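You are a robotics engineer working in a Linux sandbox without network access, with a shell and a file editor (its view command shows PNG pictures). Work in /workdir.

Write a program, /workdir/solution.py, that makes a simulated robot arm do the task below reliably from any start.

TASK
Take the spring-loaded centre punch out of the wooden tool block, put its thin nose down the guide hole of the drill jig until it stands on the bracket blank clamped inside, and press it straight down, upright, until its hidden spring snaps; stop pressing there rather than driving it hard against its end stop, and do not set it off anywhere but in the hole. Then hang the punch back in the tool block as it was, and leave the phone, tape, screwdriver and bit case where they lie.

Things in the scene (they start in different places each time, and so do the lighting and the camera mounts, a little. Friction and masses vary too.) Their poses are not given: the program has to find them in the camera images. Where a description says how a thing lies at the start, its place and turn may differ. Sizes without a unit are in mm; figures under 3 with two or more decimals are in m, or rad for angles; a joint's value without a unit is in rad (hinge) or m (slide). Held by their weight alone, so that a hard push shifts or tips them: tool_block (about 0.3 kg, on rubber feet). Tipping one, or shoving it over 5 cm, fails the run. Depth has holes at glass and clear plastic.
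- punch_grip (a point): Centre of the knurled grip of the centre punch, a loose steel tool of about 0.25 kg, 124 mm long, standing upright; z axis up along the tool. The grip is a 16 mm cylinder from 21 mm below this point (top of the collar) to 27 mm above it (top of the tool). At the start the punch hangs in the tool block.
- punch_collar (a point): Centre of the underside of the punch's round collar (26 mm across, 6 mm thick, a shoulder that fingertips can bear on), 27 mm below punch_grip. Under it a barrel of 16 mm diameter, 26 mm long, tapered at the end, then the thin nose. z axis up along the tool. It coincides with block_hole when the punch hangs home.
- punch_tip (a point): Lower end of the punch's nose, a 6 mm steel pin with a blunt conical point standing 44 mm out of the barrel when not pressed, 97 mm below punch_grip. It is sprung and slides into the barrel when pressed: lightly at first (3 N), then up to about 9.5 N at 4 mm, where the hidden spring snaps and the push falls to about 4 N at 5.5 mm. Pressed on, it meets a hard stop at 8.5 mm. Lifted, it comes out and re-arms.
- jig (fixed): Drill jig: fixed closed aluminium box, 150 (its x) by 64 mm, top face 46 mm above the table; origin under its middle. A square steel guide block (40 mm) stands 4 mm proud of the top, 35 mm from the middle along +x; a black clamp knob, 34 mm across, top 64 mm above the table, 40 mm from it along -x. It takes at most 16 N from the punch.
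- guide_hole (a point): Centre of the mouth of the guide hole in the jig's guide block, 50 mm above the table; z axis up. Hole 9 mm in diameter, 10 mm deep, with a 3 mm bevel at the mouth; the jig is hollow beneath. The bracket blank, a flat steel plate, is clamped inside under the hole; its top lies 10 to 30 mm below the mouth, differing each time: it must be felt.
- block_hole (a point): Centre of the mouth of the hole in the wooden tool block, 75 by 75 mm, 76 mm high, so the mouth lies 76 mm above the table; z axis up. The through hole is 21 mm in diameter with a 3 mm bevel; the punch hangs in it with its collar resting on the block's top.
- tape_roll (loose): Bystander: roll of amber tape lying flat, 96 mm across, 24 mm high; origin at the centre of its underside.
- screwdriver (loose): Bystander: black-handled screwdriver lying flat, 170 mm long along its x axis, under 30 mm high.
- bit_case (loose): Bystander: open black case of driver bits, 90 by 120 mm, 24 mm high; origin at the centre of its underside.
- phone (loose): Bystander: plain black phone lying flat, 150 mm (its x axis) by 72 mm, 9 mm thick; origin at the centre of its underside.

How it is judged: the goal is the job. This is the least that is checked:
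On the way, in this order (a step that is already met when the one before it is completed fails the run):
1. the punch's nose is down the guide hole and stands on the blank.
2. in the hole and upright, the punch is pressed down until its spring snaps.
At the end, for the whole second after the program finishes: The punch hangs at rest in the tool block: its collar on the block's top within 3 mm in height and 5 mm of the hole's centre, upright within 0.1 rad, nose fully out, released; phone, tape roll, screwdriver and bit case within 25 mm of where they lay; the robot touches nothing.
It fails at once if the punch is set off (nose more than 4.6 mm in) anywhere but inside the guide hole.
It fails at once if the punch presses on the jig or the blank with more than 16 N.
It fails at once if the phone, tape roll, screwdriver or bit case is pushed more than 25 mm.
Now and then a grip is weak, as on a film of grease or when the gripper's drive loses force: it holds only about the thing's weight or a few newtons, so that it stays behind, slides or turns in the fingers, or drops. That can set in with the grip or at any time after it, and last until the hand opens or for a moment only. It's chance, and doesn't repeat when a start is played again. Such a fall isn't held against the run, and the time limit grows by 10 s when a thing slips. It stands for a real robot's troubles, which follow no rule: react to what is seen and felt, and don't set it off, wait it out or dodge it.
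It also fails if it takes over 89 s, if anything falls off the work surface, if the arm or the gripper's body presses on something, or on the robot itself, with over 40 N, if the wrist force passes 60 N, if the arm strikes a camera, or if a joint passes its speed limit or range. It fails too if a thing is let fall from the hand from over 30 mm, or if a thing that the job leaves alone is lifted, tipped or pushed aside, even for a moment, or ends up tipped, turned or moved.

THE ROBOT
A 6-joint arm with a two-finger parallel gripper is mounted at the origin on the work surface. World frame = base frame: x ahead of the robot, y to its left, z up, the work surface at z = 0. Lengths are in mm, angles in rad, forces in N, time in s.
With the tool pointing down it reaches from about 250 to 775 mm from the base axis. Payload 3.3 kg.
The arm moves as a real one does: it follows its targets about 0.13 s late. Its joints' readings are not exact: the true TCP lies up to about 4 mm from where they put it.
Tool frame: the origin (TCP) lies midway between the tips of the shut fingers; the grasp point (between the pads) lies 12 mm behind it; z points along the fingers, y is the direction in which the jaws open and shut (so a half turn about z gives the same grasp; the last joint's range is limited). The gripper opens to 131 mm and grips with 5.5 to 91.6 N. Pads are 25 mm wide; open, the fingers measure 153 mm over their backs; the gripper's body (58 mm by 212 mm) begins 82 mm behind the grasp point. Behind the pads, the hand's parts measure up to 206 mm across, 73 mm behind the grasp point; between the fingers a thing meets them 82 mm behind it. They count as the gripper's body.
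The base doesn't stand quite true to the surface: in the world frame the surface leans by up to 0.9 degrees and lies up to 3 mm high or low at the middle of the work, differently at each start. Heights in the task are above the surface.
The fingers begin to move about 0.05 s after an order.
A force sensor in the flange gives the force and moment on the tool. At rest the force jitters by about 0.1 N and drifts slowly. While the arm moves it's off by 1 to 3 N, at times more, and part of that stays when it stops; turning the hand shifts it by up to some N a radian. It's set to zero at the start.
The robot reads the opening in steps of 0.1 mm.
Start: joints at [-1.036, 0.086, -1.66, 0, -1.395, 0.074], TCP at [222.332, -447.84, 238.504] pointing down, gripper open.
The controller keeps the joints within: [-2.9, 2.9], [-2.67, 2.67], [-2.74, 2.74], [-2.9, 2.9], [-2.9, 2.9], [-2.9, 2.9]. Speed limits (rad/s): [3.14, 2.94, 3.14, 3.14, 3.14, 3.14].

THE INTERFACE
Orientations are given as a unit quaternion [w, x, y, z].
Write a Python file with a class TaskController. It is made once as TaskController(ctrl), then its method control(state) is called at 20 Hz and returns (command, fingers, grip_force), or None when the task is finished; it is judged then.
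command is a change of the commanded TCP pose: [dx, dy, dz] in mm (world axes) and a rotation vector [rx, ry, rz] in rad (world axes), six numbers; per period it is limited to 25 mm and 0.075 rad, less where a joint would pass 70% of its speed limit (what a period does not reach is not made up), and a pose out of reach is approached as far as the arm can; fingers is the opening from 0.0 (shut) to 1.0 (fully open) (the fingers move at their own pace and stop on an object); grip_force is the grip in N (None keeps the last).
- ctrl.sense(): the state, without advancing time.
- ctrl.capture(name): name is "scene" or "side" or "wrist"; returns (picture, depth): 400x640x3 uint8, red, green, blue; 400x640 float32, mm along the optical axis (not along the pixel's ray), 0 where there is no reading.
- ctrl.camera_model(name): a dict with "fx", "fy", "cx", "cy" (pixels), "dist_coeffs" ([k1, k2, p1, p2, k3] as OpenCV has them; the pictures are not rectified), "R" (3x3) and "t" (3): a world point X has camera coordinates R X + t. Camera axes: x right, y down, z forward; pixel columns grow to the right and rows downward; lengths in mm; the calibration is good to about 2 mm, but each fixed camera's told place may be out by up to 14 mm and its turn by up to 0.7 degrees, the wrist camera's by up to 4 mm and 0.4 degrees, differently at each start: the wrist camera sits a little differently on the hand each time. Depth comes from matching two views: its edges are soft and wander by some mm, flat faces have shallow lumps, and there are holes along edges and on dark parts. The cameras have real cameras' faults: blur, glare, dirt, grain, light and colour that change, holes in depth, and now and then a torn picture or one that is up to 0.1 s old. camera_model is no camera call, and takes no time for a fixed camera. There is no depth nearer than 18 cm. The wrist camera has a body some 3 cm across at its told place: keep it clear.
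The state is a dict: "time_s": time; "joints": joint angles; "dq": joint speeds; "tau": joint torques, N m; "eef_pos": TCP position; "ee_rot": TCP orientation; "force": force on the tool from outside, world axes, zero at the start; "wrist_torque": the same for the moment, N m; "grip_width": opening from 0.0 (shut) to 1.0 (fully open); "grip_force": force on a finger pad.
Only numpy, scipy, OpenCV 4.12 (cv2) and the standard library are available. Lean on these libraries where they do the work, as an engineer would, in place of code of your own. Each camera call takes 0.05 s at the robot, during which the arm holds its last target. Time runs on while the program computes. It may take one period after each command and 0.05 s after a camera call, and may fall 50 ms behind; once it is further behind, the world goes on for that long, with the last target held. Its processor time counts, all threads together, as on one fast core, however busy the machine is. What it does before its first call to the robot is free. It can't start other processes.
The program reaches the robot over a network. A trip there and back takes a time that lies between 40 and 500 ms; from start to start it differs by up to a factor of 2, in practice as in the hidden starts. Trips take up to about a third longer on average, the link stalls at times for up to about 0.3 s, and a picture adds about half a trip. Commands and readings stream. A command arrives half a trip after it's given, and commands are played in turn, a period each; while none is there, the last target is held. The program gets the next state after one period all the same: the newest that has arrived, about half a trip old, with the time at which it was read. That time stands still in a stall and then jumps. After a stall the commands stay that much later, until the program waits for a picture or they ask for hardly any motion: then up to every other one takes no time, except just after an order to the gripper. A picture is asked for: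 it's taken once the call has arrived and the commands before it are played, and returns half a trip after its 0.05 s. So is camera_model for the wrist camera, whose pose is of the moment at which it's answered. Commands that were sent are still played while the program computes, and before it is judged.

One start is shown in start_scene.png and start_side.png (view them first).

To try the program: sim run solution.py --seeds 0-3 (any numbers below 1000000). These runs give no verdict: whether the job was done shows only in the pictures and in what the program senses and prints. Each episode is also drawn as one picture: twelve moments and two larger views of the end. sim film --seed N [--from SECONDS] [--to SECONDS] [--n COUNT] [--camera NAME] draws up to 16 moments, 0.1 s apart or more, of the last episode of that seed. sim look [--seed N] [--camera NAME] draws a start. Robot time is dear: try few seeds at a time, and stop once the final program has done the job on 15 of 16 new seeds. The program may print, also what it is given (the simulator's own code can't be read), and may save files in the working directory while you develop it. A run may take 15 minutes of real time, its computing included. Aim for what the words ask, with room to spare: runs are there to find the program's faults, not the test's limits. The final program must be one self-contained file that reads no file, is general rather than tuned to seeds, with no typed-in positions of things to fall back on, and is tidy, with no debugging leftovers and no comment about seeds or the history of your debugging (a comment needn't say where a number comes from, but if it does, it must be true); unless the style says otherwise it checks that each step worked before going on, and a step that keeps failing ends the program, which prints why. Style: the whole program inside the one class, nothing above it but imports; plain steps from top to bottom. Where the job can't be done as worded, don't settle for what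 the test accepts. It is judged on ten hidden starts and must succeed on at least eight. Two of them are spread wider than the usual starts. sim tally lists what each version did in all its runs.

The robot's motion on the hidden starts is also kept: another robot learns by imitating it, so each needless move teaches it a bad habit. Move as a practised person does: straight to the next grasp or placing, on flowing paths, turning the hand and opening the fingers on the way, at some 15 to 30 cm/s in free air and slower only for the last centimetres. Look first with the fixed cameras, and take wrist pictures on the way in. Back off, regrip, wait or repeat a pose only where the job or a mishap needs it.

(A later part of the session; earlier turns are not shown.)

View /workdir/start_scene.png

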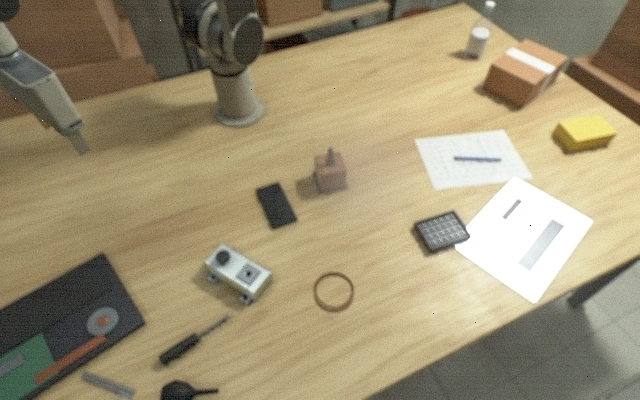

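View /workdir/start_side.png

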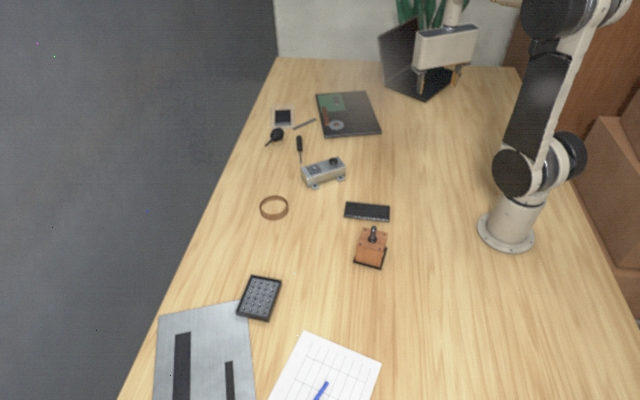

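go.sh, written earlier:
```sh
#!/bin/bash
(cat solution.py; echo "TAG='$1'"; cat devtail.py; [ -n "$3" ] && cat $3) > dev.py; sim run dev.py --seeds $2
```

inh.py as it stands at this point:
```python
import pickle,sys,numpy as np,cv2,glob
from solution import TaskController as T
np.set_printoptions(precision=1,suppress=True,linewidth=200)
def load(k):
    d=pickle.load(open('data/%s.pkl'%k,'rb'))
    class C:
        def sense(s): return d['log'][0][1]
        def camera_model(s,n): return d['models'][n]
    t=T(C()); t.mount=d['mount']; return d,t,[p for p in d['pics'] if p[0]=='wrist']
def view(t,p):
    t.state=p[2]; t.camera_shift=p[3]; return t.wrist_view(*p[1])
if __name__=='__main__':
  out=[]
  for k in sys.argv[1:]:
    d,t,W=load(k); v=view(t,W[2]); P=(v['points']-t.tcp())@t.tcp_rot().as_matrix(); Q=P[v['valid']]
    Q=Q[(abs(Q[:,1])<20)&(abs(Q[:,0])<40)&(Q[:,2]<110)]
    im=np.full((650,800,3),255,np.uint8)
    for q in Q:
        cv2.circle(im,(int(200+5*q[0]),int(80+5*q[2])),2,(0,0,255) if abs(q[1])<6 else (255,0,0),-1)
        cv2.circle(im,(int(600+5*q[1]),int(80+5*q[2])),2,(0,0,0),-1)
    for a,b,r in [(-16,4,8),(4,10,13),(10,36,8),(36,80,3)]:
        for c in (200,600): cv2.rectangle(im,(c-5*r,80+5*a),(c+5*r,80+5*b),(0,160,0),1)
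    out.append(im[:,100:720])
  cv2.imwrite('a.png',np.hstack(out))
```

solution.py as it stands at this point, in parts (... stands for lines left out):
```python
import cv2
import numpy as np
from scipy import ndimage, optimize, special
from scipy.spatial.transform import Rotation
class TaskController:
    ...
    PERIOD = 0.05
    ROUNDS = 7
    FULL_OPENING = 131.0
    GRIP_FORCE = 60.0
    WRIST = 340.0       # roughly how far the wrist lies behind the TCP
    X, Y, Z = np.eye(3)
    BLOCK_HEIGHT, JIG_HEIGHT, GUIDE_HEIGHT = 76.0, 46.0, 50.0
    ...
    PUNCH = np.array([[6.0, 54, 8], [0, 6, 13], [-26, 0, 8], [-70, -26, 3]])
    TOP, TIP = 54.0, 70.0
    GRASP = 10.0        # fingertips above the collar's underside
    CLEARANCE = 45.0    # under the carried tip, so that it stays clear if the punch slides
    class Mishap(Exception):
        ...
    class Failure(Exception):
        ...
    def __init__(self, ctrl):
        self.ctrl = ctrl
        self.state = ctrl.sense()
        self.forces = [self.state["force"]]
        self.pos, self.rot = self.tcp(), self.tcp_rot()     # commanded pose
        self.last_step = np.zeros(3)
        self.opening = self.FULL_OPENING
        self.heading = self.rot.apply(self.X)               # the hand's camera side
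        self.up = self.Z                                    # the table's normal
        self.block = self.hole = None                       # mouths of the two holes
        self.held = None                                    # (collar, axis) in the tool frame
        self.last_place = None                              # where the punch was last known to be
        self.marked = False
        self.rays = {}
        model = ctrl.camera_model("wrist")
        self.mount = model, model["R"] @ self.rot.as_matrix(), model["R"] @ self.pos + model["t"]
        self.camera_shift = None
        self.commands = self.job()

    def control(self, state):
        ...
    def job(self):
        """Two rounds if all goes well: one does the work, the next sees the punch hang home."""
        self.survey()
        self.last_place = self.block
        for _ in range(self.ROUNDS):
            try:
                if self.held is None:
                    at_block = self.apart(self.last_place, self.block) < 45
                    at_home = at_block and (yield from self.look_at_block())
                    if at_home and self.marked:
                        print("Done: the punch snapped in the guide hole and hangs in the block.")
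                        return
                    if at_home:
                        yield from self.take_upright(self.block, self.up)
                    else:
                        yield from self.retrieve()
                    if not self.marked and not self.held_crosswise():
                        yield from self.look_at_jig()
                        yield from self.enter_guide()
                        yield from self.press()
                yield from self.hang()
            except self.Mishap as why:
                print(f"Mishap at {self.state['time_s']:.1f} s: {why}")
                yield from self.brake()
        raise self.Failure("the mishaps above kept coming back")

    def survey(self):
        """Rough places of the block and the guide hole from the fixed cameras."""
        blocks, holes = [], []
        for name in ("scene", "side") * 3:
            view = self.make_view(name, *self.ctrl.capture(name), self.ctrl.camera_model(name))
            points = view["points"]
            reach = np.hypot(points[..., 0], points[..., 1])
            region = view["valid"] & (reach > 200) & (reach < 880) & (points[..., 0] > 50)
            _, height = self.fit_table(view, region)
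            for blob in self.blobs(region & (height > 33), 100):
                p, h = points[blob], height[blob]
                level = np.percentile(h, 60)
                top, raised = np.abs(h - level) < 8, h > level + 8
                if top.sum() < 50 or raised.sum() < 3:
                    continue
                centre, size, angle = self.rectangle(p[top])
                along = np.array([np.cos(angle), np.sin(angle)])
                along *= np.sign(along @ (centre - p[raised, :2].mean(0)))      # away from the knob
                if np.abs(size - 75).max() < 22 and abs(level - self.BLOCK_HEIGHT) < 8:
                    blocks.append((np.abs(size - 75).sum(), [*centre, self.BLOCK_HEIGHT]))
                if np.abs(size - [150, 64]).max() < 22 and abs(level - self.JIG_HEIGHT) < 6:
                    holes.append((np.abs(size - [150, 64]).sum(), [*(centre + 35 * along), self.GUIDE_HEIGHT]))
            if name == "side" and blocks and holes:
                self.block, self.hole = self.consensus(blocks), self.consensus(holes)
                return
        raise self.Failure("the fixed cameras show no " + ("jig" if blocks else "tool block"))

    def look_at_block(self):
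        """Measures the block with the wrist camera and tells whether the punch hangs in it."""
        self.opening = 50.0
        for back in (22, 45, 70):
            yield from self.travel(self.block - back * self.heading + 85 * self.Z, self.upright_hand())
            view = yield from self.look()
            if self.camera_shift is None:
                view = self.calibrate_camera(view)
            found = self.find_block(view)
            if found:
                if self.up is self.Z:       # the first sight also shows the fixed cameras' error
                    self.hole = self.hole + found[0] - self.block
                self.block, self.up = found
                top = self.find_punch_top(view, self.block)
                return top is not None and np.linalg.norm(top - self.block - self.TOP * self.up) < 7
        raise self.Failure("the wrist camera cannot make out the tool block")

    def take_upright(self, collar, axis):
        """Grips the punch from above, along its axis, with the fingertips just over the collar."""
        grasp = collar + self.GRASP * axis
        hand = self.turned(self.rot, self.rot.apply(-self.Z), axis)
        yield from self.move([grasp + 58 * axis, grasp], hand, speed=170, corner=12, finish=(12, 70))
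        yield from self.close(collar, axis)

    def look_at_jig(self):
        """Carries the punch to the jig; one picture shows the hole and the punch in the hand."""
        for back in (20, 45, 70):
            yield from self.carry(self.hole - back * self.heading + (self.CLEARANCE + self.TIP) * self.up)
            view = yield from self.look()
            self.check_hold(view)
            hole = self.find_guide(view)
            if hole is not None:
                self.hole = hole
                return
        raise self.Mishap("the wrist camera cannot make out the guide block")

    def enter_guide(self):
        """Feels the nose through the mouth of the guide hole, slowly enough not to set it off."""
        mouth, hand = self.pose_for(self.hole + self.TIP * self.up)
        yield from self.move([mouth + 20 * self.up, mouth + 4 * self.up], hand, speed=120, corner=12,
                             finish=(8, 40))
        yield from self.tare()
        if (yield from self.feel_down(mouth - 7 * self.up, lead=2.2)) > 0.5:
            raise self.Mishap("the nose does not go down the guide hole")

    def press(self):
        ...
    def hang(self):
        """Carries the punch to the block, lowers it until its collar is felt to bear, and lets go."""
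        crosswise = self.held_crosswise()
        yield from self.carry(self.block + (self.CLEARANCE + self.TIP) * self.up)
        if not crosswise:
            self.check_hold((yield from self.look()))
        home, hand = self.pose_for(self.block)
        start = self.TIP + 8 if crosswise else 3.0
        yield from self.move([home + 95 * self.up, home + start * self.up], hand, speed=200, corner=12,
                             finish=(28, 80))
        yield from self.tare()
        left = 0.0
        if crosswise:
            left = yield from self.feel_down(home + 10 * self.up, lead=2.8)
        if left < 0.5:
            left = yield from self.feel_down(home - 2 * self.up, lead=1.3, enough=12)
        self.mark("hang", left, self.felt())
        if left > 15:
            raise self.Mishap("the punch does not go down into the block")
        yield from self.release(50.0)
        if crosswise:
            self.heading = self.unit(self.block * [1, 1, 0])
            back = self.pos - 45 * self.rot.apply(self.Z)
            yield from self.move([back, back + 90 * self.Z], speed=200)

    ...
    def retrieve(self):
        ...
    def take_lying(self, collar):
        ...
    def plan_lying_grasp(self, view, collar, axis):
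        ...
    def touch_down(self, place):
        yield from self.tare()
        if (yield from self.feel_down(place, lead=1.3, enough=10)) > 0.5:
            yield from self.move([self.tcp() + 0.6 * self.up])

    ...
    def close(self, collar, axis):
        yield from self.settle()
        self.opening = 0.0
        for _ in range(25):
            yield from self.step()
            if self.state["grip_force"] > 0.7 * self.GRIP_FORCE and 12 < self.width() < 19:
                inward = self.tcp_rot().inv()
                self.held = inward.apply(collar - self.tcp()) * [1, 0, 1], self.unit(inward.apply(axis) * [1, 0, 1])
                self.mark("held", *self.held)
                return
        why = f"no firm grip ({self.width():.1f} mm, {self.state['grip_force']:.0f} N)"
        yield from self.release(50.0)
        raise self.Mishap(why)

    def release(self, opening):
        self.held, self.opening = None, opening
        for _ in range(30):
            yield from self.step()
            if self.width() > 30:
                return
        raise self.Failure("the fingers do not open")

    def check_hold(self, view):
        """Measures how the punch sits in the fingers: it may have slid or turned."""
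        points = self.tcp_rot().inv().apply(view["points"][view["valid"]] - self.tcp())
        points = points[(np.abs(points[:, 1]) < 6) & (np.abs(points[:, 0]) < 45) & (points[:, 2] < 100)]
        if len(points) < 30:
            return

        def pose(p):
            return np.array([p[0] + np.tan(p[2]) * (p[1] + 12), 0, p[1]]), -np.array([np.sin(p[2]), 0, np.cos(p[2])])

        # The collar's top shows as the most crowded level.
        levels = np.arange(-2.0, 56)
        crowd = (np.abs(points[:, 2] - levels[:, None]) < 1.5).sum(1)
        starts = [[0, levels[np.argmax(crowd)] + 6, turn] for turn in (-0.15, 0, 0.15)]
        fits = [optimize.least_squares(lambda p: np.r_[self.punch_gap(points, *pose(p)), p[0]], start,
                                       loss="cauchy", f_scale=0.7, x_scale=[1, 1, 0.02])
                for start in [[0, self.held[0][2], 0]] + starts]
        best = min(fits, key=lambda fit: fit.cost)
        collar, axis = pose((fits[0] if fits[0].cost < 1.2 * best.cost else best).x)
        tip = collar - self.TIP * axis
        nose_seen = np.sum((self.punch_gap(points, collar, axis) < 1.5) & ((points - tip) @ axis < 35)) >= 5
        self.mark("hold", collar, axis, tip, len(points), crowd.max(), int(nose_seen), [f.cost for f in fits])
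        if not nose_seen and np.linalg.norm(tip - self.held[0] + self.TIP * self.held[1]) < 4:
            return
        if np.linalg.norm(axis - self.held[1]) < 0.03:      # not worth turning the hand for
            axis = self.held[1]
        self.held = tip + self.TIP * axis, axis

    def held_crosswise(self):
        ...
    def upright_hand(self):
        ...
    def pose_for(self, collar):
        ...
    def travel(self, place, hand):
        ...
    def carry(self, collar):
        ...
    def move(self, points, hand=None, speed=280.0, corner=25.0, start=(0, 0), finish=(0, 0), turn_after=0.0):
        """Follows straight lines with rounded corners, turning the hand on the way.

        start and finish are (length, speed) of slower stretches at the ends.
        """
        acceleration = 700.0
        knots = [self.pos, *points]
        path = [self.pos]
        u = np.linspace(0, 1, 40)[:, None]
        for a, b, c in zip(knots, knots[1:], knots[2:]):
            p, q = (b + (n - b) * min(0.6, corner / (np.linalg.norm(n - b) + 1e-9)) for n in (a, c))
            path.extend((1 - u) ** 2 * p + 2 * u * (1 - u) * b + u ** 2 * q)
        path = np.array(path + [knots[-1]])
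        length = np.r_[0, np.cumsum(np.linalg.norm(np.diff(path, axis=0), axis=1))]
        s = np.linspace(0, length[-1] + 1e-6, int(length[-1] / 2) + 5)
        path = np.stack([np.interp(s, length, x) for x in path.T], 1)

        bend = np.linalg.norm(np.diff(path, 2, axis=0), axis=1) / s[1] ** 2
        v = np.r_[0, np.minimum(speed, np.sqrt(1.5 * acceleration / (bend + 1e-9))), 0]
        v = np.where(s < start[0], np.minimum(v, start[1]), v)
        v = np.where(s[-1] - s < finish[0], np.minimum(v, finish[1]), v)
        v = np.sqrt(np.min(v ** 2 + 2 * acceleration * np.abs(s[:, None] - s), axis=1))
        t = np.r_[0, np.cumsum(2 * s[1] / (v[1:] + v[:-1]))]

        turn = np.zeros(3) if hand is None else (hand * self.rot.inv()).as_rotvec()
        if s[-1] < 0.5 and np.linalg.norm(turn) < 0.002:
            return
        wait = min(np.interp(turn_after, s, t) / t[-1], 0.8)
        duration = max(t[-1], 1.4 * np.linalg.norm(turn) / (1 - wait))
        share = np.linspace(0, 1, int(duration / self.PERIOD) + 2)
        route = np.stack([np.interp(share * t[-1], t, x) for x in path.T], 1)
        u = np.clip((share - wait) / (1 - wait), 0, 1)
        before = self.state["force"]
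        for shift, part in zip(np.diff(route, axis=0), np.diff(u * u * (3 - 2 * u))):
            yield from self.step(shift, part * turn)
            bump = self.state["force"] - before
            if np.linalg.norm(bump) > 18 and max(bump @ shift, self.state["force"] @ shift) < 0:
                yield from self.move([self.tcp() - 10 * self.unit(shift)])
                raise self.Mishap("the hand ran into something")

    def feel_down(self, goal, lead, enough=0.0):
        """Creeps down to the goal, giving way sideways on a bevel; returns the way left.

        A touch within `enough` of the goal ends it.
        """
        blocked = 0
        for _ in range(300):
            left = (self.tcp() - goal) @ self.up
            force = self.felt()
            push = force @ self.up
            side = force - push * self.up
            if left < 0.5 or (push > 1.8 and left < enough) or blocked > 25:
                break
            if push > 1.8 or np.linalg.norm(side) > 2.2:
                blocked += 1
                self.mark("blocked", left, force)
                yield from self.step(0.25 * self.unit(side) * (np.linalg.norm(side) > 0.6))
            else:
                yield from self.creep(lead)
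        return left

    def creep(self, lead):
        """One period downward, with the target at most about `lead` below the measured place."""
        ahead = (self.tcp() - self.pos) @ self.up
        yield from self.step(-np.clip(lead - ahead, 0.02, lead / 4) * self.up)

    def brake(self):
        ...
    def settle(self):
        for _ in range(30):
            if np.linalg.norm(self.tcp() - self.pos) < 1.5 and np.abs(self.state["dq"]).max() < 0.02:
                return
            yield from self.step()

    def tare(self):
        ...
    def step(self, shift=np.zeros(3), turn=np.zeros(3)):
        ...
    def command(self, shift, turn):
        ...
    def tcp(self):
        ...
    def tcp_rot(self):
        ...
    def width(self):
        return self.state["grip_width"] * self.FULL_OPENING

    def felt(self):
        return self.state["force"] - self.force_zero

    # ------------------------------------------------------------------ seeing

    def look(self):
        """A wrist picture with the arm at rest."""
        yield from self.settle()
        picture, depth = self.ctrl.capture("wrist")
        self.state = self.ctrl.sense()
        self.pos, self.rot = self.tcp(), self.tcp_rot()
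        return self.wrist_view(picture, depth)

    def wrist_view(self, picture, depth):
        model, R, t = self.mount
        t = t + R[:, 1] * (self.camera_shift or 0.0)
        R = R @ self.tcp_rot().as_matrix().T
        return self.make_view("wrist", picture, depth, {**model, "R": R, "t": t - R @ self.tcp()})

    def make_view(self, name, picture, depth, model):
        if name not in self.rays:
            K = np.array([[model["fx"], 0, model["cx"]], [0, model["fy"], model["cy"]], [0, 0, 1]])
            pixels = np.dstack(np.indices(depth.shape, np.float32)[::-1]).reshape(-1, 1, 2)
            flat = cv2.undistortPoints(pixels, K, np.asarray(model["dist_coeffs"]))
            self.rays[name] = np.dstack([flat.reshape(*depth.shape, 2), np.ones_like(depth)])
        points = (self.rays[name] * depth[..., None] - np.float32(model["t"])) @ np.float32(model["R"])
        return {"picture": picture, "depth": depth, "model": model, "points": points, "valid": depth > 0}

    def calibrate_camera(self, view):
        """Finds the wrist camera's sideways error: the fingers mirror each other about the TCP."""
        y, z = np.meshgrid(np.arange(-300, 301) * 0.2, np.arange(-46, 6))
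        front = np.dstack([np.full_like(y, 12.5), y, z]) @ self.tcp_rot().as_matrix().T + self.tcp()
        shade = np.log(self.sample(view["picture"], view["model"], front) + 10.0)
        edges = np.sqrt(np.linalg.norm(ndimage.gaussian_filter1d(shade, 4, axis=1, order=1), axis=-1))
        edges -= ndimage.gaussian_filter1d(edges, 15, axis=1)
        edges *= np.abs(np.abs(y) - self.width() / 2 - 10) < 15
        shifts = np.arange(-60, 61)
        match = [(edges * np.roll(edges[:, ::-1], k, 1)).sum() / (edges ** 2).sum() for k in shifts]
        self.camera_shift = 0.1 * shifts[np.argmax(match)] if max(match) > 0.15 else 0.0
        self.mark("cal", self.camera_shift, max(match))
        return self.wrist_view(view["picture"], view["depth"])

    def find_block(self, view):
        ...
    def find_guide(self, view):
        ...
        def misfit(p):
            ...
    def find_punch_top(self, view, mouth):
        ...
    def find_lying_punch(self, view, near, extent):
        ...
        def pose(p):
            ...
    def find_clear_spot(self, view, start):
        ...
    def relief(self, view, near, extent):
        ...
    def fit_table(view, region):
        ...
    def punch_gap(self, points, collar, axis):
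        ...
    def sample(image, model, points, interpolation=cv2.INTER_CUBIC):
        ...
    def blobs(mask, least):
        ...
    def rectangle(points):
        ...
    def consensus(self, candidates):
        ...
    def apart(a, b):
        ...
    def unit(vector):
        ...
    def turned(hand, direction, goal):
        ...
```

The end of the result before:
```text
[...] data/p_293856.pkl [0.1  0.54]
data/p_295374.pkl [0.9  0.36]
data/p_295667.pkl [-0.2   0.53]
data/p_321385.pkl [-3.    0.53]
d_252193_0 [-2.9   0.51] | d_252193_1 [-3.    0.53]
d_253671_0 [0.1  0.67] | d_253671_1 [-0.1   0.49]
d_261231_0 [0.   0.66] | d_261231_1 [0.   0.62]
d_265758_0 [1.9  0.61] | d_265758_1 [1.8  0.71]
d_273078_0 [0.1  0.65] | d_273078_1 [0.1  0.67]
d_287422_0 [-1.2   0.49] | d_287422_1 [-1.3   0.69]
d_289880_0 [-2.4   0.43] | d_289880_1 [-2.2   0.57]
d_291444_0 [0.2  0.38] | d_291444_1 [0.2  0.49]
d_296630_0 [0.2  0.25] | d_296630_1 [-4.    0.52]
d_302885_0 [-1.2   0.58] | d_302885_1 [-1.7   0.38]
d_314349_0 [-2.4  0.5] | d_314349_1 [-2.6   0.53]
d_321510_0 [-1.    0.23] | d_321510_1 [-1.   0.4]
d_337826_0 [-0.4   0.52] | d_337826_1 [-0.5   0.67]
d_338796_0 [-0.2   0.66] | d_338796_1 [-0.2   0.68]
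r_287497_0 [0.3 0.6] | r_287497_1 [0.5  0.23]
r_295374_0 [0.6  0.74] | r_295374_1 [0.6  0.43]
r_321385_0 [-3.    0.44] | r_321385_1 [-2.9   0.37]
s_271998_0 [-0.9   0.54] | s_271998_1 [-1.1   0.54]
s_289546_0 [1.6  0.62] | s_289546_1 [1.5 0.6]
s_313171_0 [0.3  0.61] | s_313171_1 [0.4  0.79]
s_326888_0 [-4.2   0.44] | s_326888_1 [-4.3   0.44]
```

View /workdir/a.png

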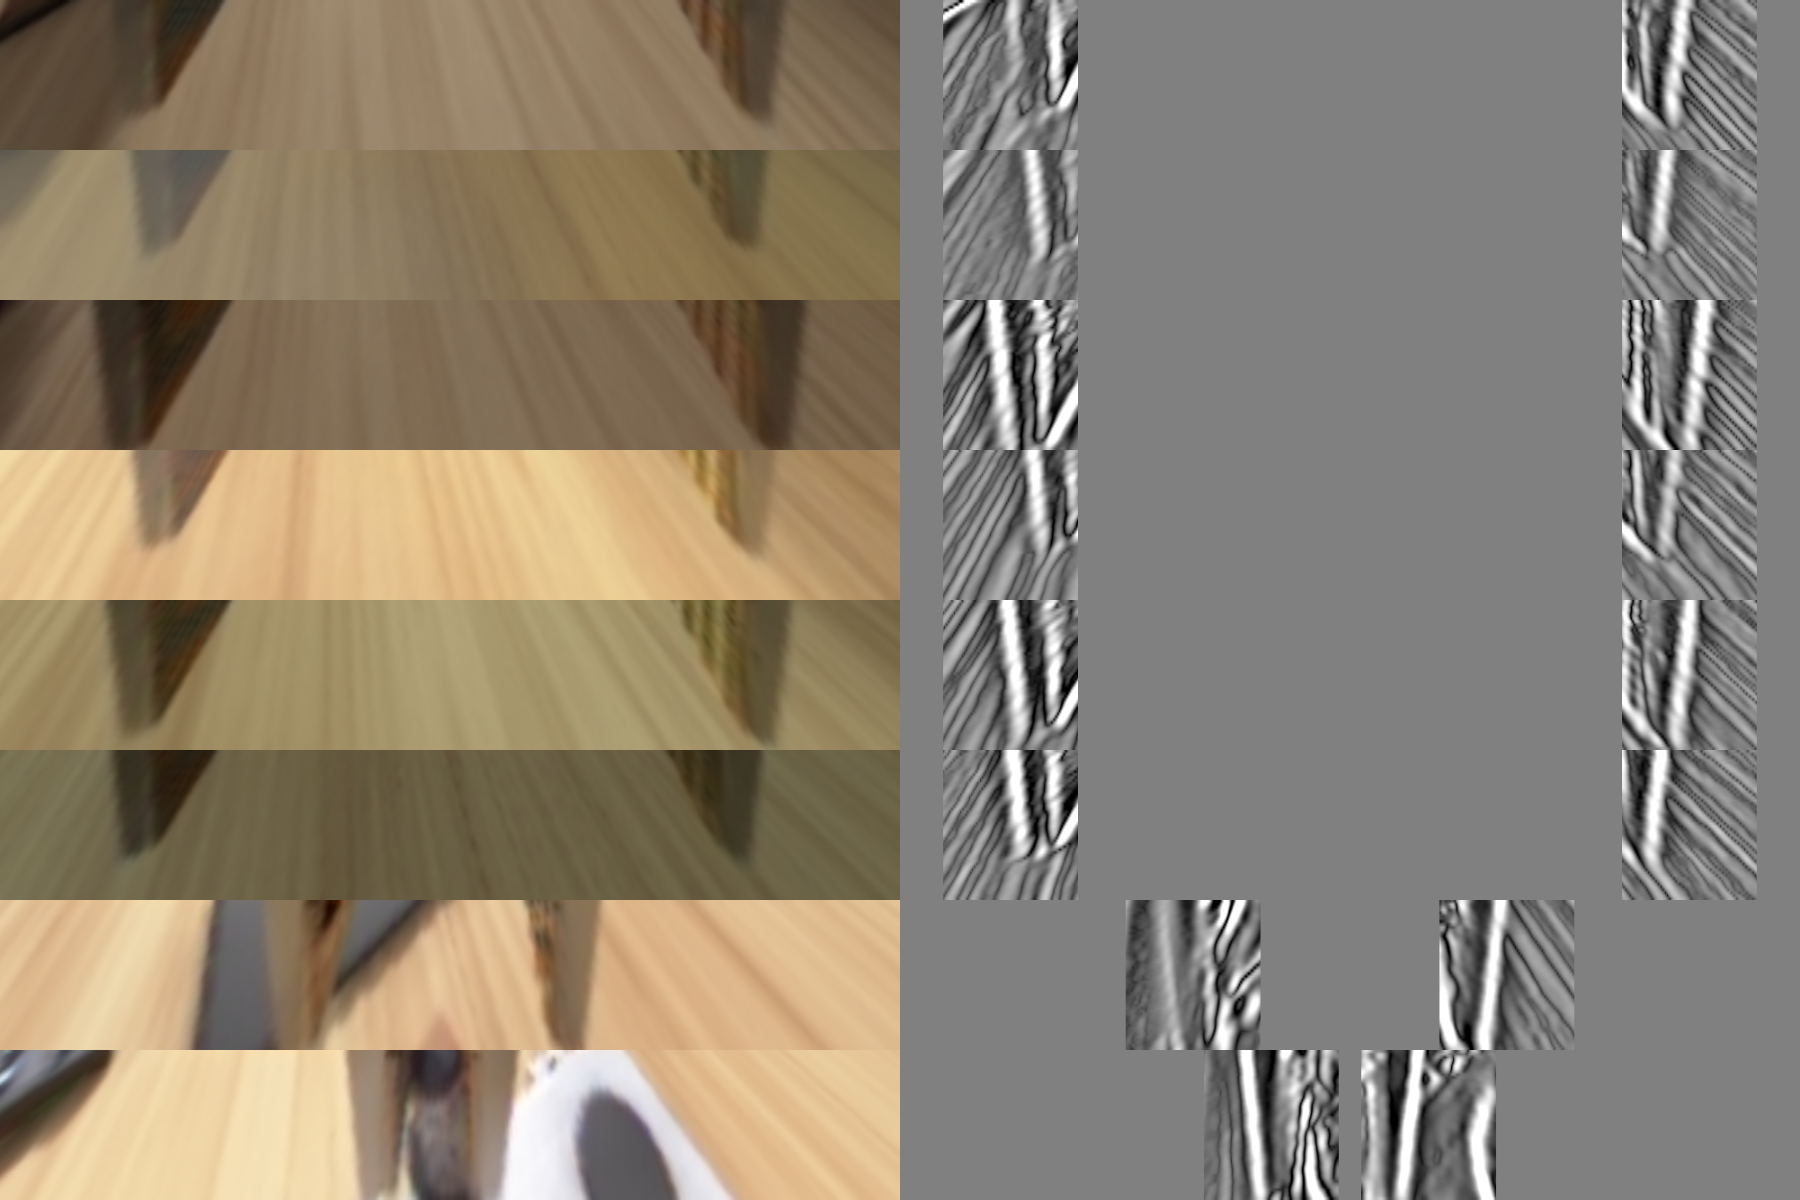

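```bash
cd /workdir; python3 - <<'E'
s=open('solution.py').read()
def rep(a,b):
    global s
    assert s.count(a)==1,(s.count(a),a); s=s.replace(a,b)
def span(a,b,new):
    global s
    i=s.index(a); j=s.index(b,i); s=s[:i]+new+s[j:]
rep('''        self.camera_shift = None
''','''        self.camera_shift, self.shift_votes = 0.0, 0.0      # the wrist camera's sideways error
        self.force_zero = np.zeros(3)
''')
rep('''        self.survey()
''','''        self.calibrate_camera(self.wrist_view(*self.ctrl.capture("wrist")))
        self.survey()
''')
rep('''            view = yield from self.look()
            if self.camera_shift is None:
                view = self.calibrate_camera(view)
''','''            view = self.calibrate_camera((yield from self.look()))
''')
rep("(self.camera_shift or 0.0)","self.camera_shift")
rep("np.arange(-300, 301) * 0.2","np.arange(-480, 481) * 0.2")
span("        self.camera_shift = 0.1 * shifts",'        return self.wrist_view(view["picture"]','''        self.shift_votes = self.shift_votes + np.maximum(match, 0) ** 2
        self.camera_shift = 0.1 * shifts[np.argmax(self.shift_votes)]
        self.mark("cal", self.camera_shift, 0.1 * shifts[np.argmax(match)], max(match))
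''')
rep('''        """Finds the wrist camera's sideways error: the fingers mirror each other about the TCP."""
''','''        """Finds the wrist camera's sideways error: the fingers mirror each other about the TCP.

        Pictures are pooled, as something dark behind a finger can hide its edge in one of them.
        """
        self.camera_shift = 0.0
        view = self.wrist_view(view["picture"], view["depth"])
''')
rep('''        yield from self.move([grasp + 58 * axis, grasp], hand,''','''        self.opening = 38.0
        yield from self.move([grasp + 58 * axis, grasp], hand,''')
rep('''        yield from self.tare()
        if (yield from self.feel_down(mouth - 7 * self.up, lead=2.2)) > 0.5:
''','''        yield from self.tare()
        if not (yield from self.feel_into(mouth - 7 * self.up, lead=2.2)):
''')
span("        left = 0.0\n        if crosswise:","        yield from self.release(50.0)\n        if crosswise",'''        if crosswise and not (yield from self.feel_into(home + 12 * self.up, lead=2.8)):
            raise self.Mishap("the punch does not go down into the block")
        left = yield from self.feel_down(home - 2 * self.up, lead=1.3)
        self.mark("hang", left, self.felt())
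        if left > 15:
            raise self.Mishap("the punch does not go down into the block")
''')
rep("self.feel_down(place, lead=1.3, enough=10)","self.feel_down(place, lead=1.3)")
rep('''        self.opening = 0.0
        for _ in range(25):
''','''        for _ in range(30):
            self.opening = self.opening - 6 if self.opening > 14 else 0.0
''')
span("    def feel_down(","    def creep(",'''    def feel_into(self, goal, lead):
        """Creeps down into a hole. If the rim is in the way, lifts a little and tries beside it."""
        aside = np.cross(self.up, self.heading)
        offset = np.zeros(3)
        spares = [4 * self.heading, -4 * self.heading, 4 * aside, -4 * aside]
        for _ in range(7):
            left = yield from self.feel_down(goal, lead)
            if left < 0.5:
                return True
            side = self.felt() * [1, 1, 0]
            self.mark("blocked", left, self.felt())
            if np.linalg.norm(side) > 1.3:      # the bevel points the way
                offset = offset + 2 * self.unit(side)
            elif spares:
                offset = spares.pop(0)
            else:
                break
            above = goal + offset + (left + 2) * self.up
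            yield from self.move([self.pos + (above - self.pos) @ self.up * self.up, above], speed=40, corner=1)
            yield from self.settle()
        return False

    def feel_down(self, goal, lead):
        """Creeps down to the goal's level or until something is touched; returns the way left."""
        touching = 0
        for _ in range(300):
            left = (self.tcp() - goal) @ self.up
            push, side = self.felt() @ self.up, np.linalg.norm(self.felt()[:2])
            touching = touching + 1 if push > 1.8 or side > 2.5 else 0
            if left < 0.5 or touching > 2 or push > 4.5:
                break
            yield from self.step() if touching else self.creep(lead)
        return left

''')
span('        before = self.state["force"]\n','                yield from self.move([self.tcp() - 10','''        for shift, part in zip(np.diff(route, axis=0), np.diff(u * u * (3 - 2 * u))):
            yield from self.step(shift, part * turn)
            if self.state["force"] @ self.unit(shift) < -20:
''')
rep('''        points = points[(np.abs(points[:, 1]) < 6) & (np.abs(points[:, 0]) < 45) & (points[:, 2] < 100)]
''','''        nearby = points[(np.abs(points[:, 1]) < 12) & (np.abs(points[:, 0]) < 45) & (points[:, 2] < 105)]
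        points = nearby[np.abs(nearby[:, 1]) < 6]
''')
rep('''        nose_seen = np.sum((self.punch_gap(points, collar, axis) < 1.5) & ((points - tip) @ axis < 35)) >= 5
''','''        flat = nearby * [1, 0, 1]
        nose = nearby[(self.punch_gap(flat, collar, axis) < 1.5) & ((flat - tip) @ axis < 35)]
        nose_seen = len(nose) >= 6
        if nose_seen and abs(np.median(nose[:, 1])) > 1.2:
            tip[1] = np.median(nose[:, 1])
''')
open('solution.py','w').write(s)
E
cat > off5.py <<'E'
from inh import *
np.set_printoptions(precision=1)
T.mark=lambda s,*a: print('    ',*[np.round(x,2) if not isinstance(x,str) else x for x in a[:7]])
for f in sorted(glob.glob('data/[sd]_*.pkl')):
    d,t,W=load(f[5:-4]); print(f)
    for p in W:
        if abs(p[2]['grip_width']*131-15)<1 and abs(p[2]['ee_rot'][0])+abs(p[2]['ee_rot'][3])<.15:
            v=view(t,p); t.held=(np.array([0,0,10.]),-t.Z); t.check_hold(v)
E
python3 off5.py | head -70
```

```text
data/d_252193.pkl
     hold [-0.1  0.   9.8] [-0. -0. -1.] [ 0.2  0.  79.8] 89 12 1
     hold [-0.3  0.  10. ] [ 0. -0. -1.] [-0.3  0.  80. ] 145 58 1
data/d_253671.pkl
     hold [ 4.8  0.  12.5] [-0.1 -0.  -1. ] [14.3  0.  81.9] 243 64 1
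     hold [ 5.2  0.  12.6] [-0.1 -0.  -1. ] [15.3  0.  81.8] 234 65 1
data/d_261231.pkl
     hold [ 1.6  0.  10.2] [ 0. -0. -1.] [ 1.4  0.  80.2] 167 51 1
     hold [ 1.4  0.  10.2] [ 0. -0. -1.] [ 0.1  0.  80.2] 131 31 1
data/d_265758.pkl
     hold [ 0.2  0.  10.5] [ 0. -0. -1.] [-0.3  0.  80.5] 154 52 1
data/d_273078.pkl
     hold [-2.2  0.  13.4] [ 0.1 -0.  -1. ] [-8.5  0.  83.1] 89 32 0
     hold [-2.4  0.  13.7] [ 0.1 -0.  -1. ] [-8.2  0.  83.5] 77 28 0
     hold [ 0.1  0.  11.2] [ 0. -0. -1.] [-0.1  0.  81.2] 157 50 1
     hold [-0.2  0.  11.4] [ 0. -0. -1.] [-0.2  0.  81.5] 162 53 1
data/d_287422.pkl
     hold [-0.   0.   9.9] [ 0. -0. -1.] [-0.5  0.  79.9] 164 60 1
     hold [ 1.9  0.  10.4] [-0.1 -0.  -1. ] [ 7.  -1.7 80.2] 186 62 1
data/d_289880.pkl
     hold [-0.7  0.  10.1] [-0. -0. -1.] [ 1.1  0.  80. ] 140 52 1
     hold [-2.   0.  10.3] [-0.1 -0.  -1. ] [ 1.6  0.  80.2] 176 56 1
data/d_291444.pkl
     hold [-0.6  0.  10.1] [ 0. -0. -1.] [-1.2  0.  80.1] 121 47 1
     hold [-0.4  0.  10.2] [ 0. -0. -1.] [-0.8  0.  80.2] 159 56 1
data/d_296630.pkl
     hold [-3.1  0.  34.4] [ 0.1 -0.  -1. ] [ -7.8   5.8 104.2] 84 24 1
     hold [-1.8  0.  34.5] [ 0.1 -0.  -1. ] [ -5.5   0.  104.4] 92 25 0
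     hold [ 1.5  0.  10.6] [-0. -0. -1.] [ 3.2 -2.9 80.6] 114 38 1
     hold [ 2.1  0.  10.5] [-0.1 -0.  -1. ] [ 5.5 -2.8 80.5] 111 42 1
     hold [ 0.1  0.  17.8] [-0. -0. -1.] [ 0.8 -4.2 87.8] 96 23 1
     hold [ 0.4  0.  11.8] [-0. -0. -1.] [ 2.3 -3.7 81.7] 96 28 1
     hold [ 0.3  0.  10.7] [-0. -0. -1.] [ 2.8 -2.9 80.7] 97 35 1
data/d_302885.pkl
     hold [ 2.   0.  10.8] [ 0. -0. -1.] [ 0.8  0.  80.8] 136 46 1
     hold [ 2.   0.  10.6] [ 0. -0. -1.] [ 1.6  0.  80.6] 120 43 1
data/d_314349.pkl
     hold [-1.2  0.  10.1] [ 0. -0. -1.] [-2.5  0.  80. ] 146 50 1
data/d_321510.pkl
     hold [ 0.3  0.  10.3] [ 0. -0. -1.] [ 0.1 -1.9 80.3] 152 53 1
     hold [ 1.   0.  10.9] [-0. -0. -1.] [ 3.8 -1.7 80.9] 162 50 1
data/d_337826.pkl
     hold [-0.7  0.  10.6] [ 0. -0. -1.] [-1.9  0.  80.6] 141 49 1
     hold [-1.4  0.  10.4] [-0. -0. -1.] [ 0.3  0.  80.4] 116 19 1
data/d_338796.pkl
     hold [ 1.1  0.  10. ] [-0. -0. -1.] [ 1.8  1.3 80. ] 144 49 1
     hold [ 0.9  0.  10. ] [-0. -0. -1.] [ 1.4  1.3 80. ] 123 41 1
data/s_271998.pkl
     hold [-0.8  0.  10.2] [-0. -0. -1.] [-0.4  0.  80.2] 94 20 1
     hold [-0.2  0.  10.3] [-0. -0. -1.] [-0.1  0.  80.3] 140 48 1
data/s_289546.pkl
     hold [-0.1  0.  10. ] [ 0. -0. -1.] [-0.7  0.  80. ] 108 15 1
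     hold [-0.7  0.   9.8] [-0. -0. -1.] [-0.7  0.  79.8] 146 58 1
data/s_313171.pkl
     hold [-0.7  0.   9.7] [ 0. -0. -1.] [-1.6  0.  79.7] 146 47 1
     hold [-0.6  0.   9.7] [ 0. -0. -1.] [-0.8  0.  79.7] 142 47 1
data/s_326888.pkl
     hold [1.3 0.  9.8] [-0. -0. -1.] [ 2.3  0.  79.7] 153 44 1
     hold [ 1.3  0.  10.2] [-0. -0. -1.] [ 1.8  0.  80.2] 105 19 1
```

```bash
cd /workdir; python3 - <<'E'
s=open('solution.py').read()
def rep(a,b):
    global s
    assert s.count(a)==1,(s.count(a),a); s=s.replace(a,b)
def span(a,b,new):
    global s
    i=s.index(a); j=s.index(b,i); s=s[:i]+new+s[j:]
rep('''self.calibrate_camera(self.wrist_view(*self.ctrl.capture("wrist")))''','''self.calibrate_camera(self.ctrl.capture("wrist")[0])''')
rep("self.calibrate_camera((yield from self.look()))","yield from self.look(calibrate=True)")
span("    def look(self):","    def make_view",'''    def look(self, calibrate=False):
        """A wrist picture with the arm at rest."""
        yield from self.settle()
        picture, depth = self.ctrl.capture("wrist")
        self.state = self.ctrl.sense()
        self.pos, self.rot = self.tcp(), self.tcp_rot()
        if calibrate:
            self.calibrate_camera(picture)
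        return self.make_view("wrist", depth, self.wrist_model(self.camera_shift))

    def wrist_model(self, shift):
        model, R, t = self.mount
        world = R @ self.tcp_rot().as_matrix().T
        return {**model, "R": world, "t": t + shift * R[:, 1] - world @ self.tcp()}

''')
rep("def make_view(self, name, picture, depth, model)","def make_view(self, name, depth, model)")
rep('{"picture": picture, "depth"','{"depth"')
rep("self.make_view(name, *self.ctrl.capture(name),","self.make_view(name, self.ctrl.capture(name)[1],")
rep("def calibrate_camera(self, view)","def calibrate_camera(self, picture)")
rep('''        self.camera_shift = 0.0
        view = self.wrist_view(view["picture"], view["depth"])
''','')
rep('self.sample(view["picture"], view["model"], front)','self.sample(picture, self.wrist_model(0.0), front)')
rep('''        return self.wrist_view(view["picture"], view["depth"])
''','')
open('solution.py','w').write(s)
s=open('inh.py').read()
s=s.replace("return t.wrist_view(*p[1])","return {**t.make_view('wrist',p[1][1],t.wrist_model(p[3] or 0)),'picture':p[1][0]}")
open('inh.py','w').write(s)
E
n=22; for m in "(0.15,3)" "(0.06,25)"; do (cat inj2.py; echo "MODE=$m") > i1.py; echo $m; ./go.sh d $n i1.py | grep -v -e cand -e drawn  | cut -c1-120; n=$((n+2)); done; ./go.sh s 30-35 | grep -v -e drawn -e top -e block| cut -c1-120
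```

```text
(0.15,3)
seed 22: ran (30.59 s, 0.05 s of it while the program computed)
  peaks (forces smoothed over 0.04 s; joint_speed as a share of its limit): {'wrist_N': 8.11, 'joint_speed': 0.19}
  printed:
    0.03 cal 0.4 0.4 0.627
    3.00 cal 0.2 0.1 0.659
    3.00 block [ 604.72 -173.3 ] [75.16 74.97]
    3.00 top [ 0.99 -0.48 54.86] 166
    4.60 held [-3.2  -0.   11.91] [ 0.15  0.   -0.99]
    8.43 hold [-1.84  0.   14.05] [ 0.07 -0.   -1.  ] [-6.52  0.   83.9 ] 51 21 0 [10.38  6.59  6.59  6.59]
    8.43 guide [467.65 179.87   1.77  49.68] 1003 0.863
    10.13 blocked 4.468 [-0.35  0.09  3.4 ]
    11.98 blocked 4.524 [-0.17 -0.55  3.  ]
    13.93 blocked 3.354 [ 4.42 -6.2   1.38]
    15.68 blocked 3.35 [ 4.53 -6.79  1.37]
    17.43 blocked 3.333 [ 3.33 -4.16  1.52]
    18.43 blocked 3.141 [-0.91 -3.89  1.66]
    21.98 press 10.512 7.64 25.195 29.682
    25.04 hold [-3.27  0.   12.48] [ 0.15 -0.   -0.99] [-13.52   0.    81.72] 85 34 0 [15.46 14.72 15.46 14.72]
    27.09 hang 1.411 [-1.08  0.74  5.01]
    29.21 cal 0.2 0.1 0.617
    29.21 block [ 605.4  -172.96] [74.55 74.08]
    29.21 top [ 1.04 -1.35 53.88] 157
    Done: the punch snapped in the guide hole and hangs in the block.
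    key d_273078
1 run
(0.06,25)
seed 24: ran (23.49 s, 0.11 s of it while the program computed)
  peaks (forces smoothed over 0.04 s; joint_speed as a share of its limit): {'wrist_N': 8.4, 'joint_speed': 0.19}
  printed:
    0.04 cal -3.6 -3.6 0.38
    2.83 cal -3.7 0.2 0.261
    2.83 block [ 473.14 -152.53] [74.52 73.88]
    2.83 top [-0.23 -1.41 54.73] 159
    4.39 held [-3.02  0.   34.79] [ 0.06  0.   -1.  ]
    7.39 hold [-2.44  0.   34.82] [ 0.04 -0.   -1.  ] [ -5.57   0.   104.75] 132 37 0 [33.54 18.46 11.57 11.57]
    7.39 guide [514.6  109.24   1.57  49.81] 832 0.83
    11.74 press 11.369 9.07 30.268 34.594
    Mishap at 12.2 s: the punch slid in the fingers; it is left standing in the jig to be gripped anew
    13.68 top [ 26.52 -17.49  86.2 ] 291
    15.57 held [ 0.51 -0.   10.29] [-0.  0. -1.]
    18.23 hold [ 1.91  0.   11.05] [ 0.03 -0.   -1.  ] [-0.44  0.   81.01] 126 52 1 [15.05 43.18 15.05 15.05]
    20.38 hang 1.646 [-1.18  0.33  7.59]
    22.12 cal -3.7 -3.8 0.236
    22.12 block [ 472.5  -152.29] [74.69 73.68]
    22.12 top [ 0.78 -1.33 54.73] 154
    Done: the punch snapped in the guide hole and hangs in the block.
    key d_296630
1 run
seed 30: ran (21.82 s, 0.22 s of it while the program computed)
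  peaks (forces smoothed over 0.04 s; joint_speed as a share of its limit): {'wrist_N': 11.39, 'joint_speed': 0.22}
  printed:
    0.03 cal -0.4 -0.4 0.463
    4.01 cal -0.4 -0.5 0.652
    7.12 held [-0.15 -0.    9.88] [ 0.  0. -1.]
    9.54 hold [-0.42  0.   12.03] [-0.01 -0.   -1.  ] [-0.06  0.   82.02] 164 53 1 [19.54 38.79 19.54 19.54]
    9.54 guide [452.7  -78.18   0.1   49.65] 1024 0.842
    13.69 press 10.799 6.278 23.964 28.582
    16.45 hold [-0.85  0.   11.38] [ 0.01 -0.   -1.  ] [-1.26  0.   81.38] 169 63 1 [25.16 25.16 25.16 29.55]
    18.65 hang 1.471 [-2.28 -0.59  7.47]
    20.42 cal -0.4 -0.5 0.63
    key s_314413
seed 31: ran (21.64 s, 0.16 s of it while the program computed)
  peaks (forces smoothed over 0.04 s; joint_speed as a share of its limit): {'wrist_N': 8.18, 'joint_speed': 0.18}
  printed:
    0.04 cal 2.2 2.2 0.364
    2.66 cal 2.3 2.4 0.539
    4.16 held [-0.28  0.   10.08] [ 0.  0. -1.]
    7.33 hold [ 0.18  0.   10.73] [-0.01 -0.   -1.  ] [ 0.59  0.   80.73] 137 43 1 [16.17 33.08 16.17 16.17]
    7.33 guide [651.24 170.37  -0.04  49.56] 1056 0.85
    12.63 press 10.628 6.817 26.784 31.617
    16.43 hold [-0.06  0.   10.54] [-0.01 -0.   -1.  ] [ 0.4   0.   80.54] 150 46 1 [21.5 21.5 21.5 21.5]
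    18.77 hang 1.514 [-0.98  0.6   6.55]
    20.24 cal 2.3 2.4 0.547
    key s_280103
seed 32: ran (18.09 s, 0.16 s of it while the program computed)
  peaks (forces smoothed over 0.04 s; joint_speed as a share of its limit): {'wrist_N': 8.28, 'joint_speed': 0.18}
  printed:
    0.03 cal -1.6 -1.6 0.386
    2.80 cal -1.1 -1.0 0.569
    4.30 held [-0.26  0.    9.86] [ 0.  0. -1.]
    7.08 hold [ 0.87  0.   10.2 ] [ 0. -0. -1.] [ 0.73  0.   80.2 ] 144 37 1 [25.69 44.37 25.69 25.69]
    7.08 guide [579.22 189.65   2.92  50.  ] 1015 0.866
    10.28 press 11.518 7.777 12.332 17.095
    13.17 hold [ 0.57  0.   10.07] [ 0.01 -0.   -1.  ] [-0.21  0.   80.06] 122 19 1 [21.08 27.87 21.08 24.41]
    15.27 hang 1.682 [-1.26  0.82  7.96]
    16.71 cal -1.0 -1.0 0.529
    key s_293863
seed 33: ran (20.01 s, 0.15 s of it while the program computed)
  peaks (forces smoothed over 0.04 s; joint_speed as a share of its limit): {'wrist_N': 9.49, 'joint_speed': 0.19}
  printed:
    0.03 cal -0.7 -0.7 0.351
    3.05 cal -0.6 -0.5 0.652
    4.60 held [-0.51  0.   10.17] [ 0.  0. -1.]
    7.56 hold [-0.28  0.   10.66] [ 0.01 -0.   -1.  ] [-1.36  0.   80.65] 111 38 1 [15.2  32.42 15.2  17.91]
    7.56 guide [667.88 221.14   2.83  49.5 ] 1004 0.879
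    11.51 press 10.758 7.729 24.039 28.912
    15.02 hold [-0.41  0.   10.63] [ 0. -0. -1.] [-0.68  0.   80.63] 128 53 1 [11.01 51.3  11.01 18.77]
    17.17 hang 1.314 [-0.53  1.04  6.08]
    18.62 cal -0.6 -0.6 0.681
    key s_293932
seed 34: ran (21.66 s, 0.11 s of it while the program computed)
  peaks (forces smoothed over 0.04 s; joint_speed as a share of its limit): {'wrist_N': 10.18, 'joint_speed': 0.24}
  printed:
    0.03 cal -1.6 -1.6 0.256
    3.98 cal -1.7 -1.8 0.549
    5.47 held [0.2  0.   9.93] [ 0. -0. -1.]
    8.38 hold [0.72 0.   9.56] [ 0. -0. -1.] [ 0.7   0.   79.56] 147 48 1 [16.37 33.82 16.37 16.37]
    8.38 guide [ 479.58 -180.38    0.17   49.97] 1031 0.892
    13.07 press 10.828 7.84 26.521 31.472
    16.57 hold [0.32 0.   9.34] [ 0. -0. -1.] [ 0.03  0.   79.33] 156 49 1 [26.95 46.77 26.95 26.95]
    18.62 hang 2.116 [-0.29 -0.01  6.64]
    20.27 cal -1.7 -1.8 0.5
    key s_319909
seed 35: ran (19.51 s, 0.1 s of it while the program computed)
  peaks (forces smoothed over 0.04 s; joint_speed as a share of its limit): {'wrist_N': 9.12, 'joint_speed': 0.17}
  printed:
    0.03 cal 0.5 0.5 0.673
    2.45 cal 0.4 0.2 0.618
    3.95 held [-0.38  0.   10.06] [ 0.  0. -1.]
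    7.06 hold [0.05 0.   9.54] [ 0.02 -0.   -1.  ] [-1.21  0.   79.53] 155 49 1 [19.5  42.93 19.5  18.42]
    7.06 guide [594.42 142.18   2.11  49.81] 1015 0.862
    11.26 press 11.165 8.664 23.037 28.673
    14.62 hold [0.04 0.   8.29] [ 0.01 -0.   -1.  ] [-1.02  0.   78.28] 143 32 1 [25.29 41.59 25.29 25.29]
    16.67 hang 2.083 [-1.18  0.65  7.17]
    18.12 cal 0.3 0.2 0.598
    key s_302622
6 run
```

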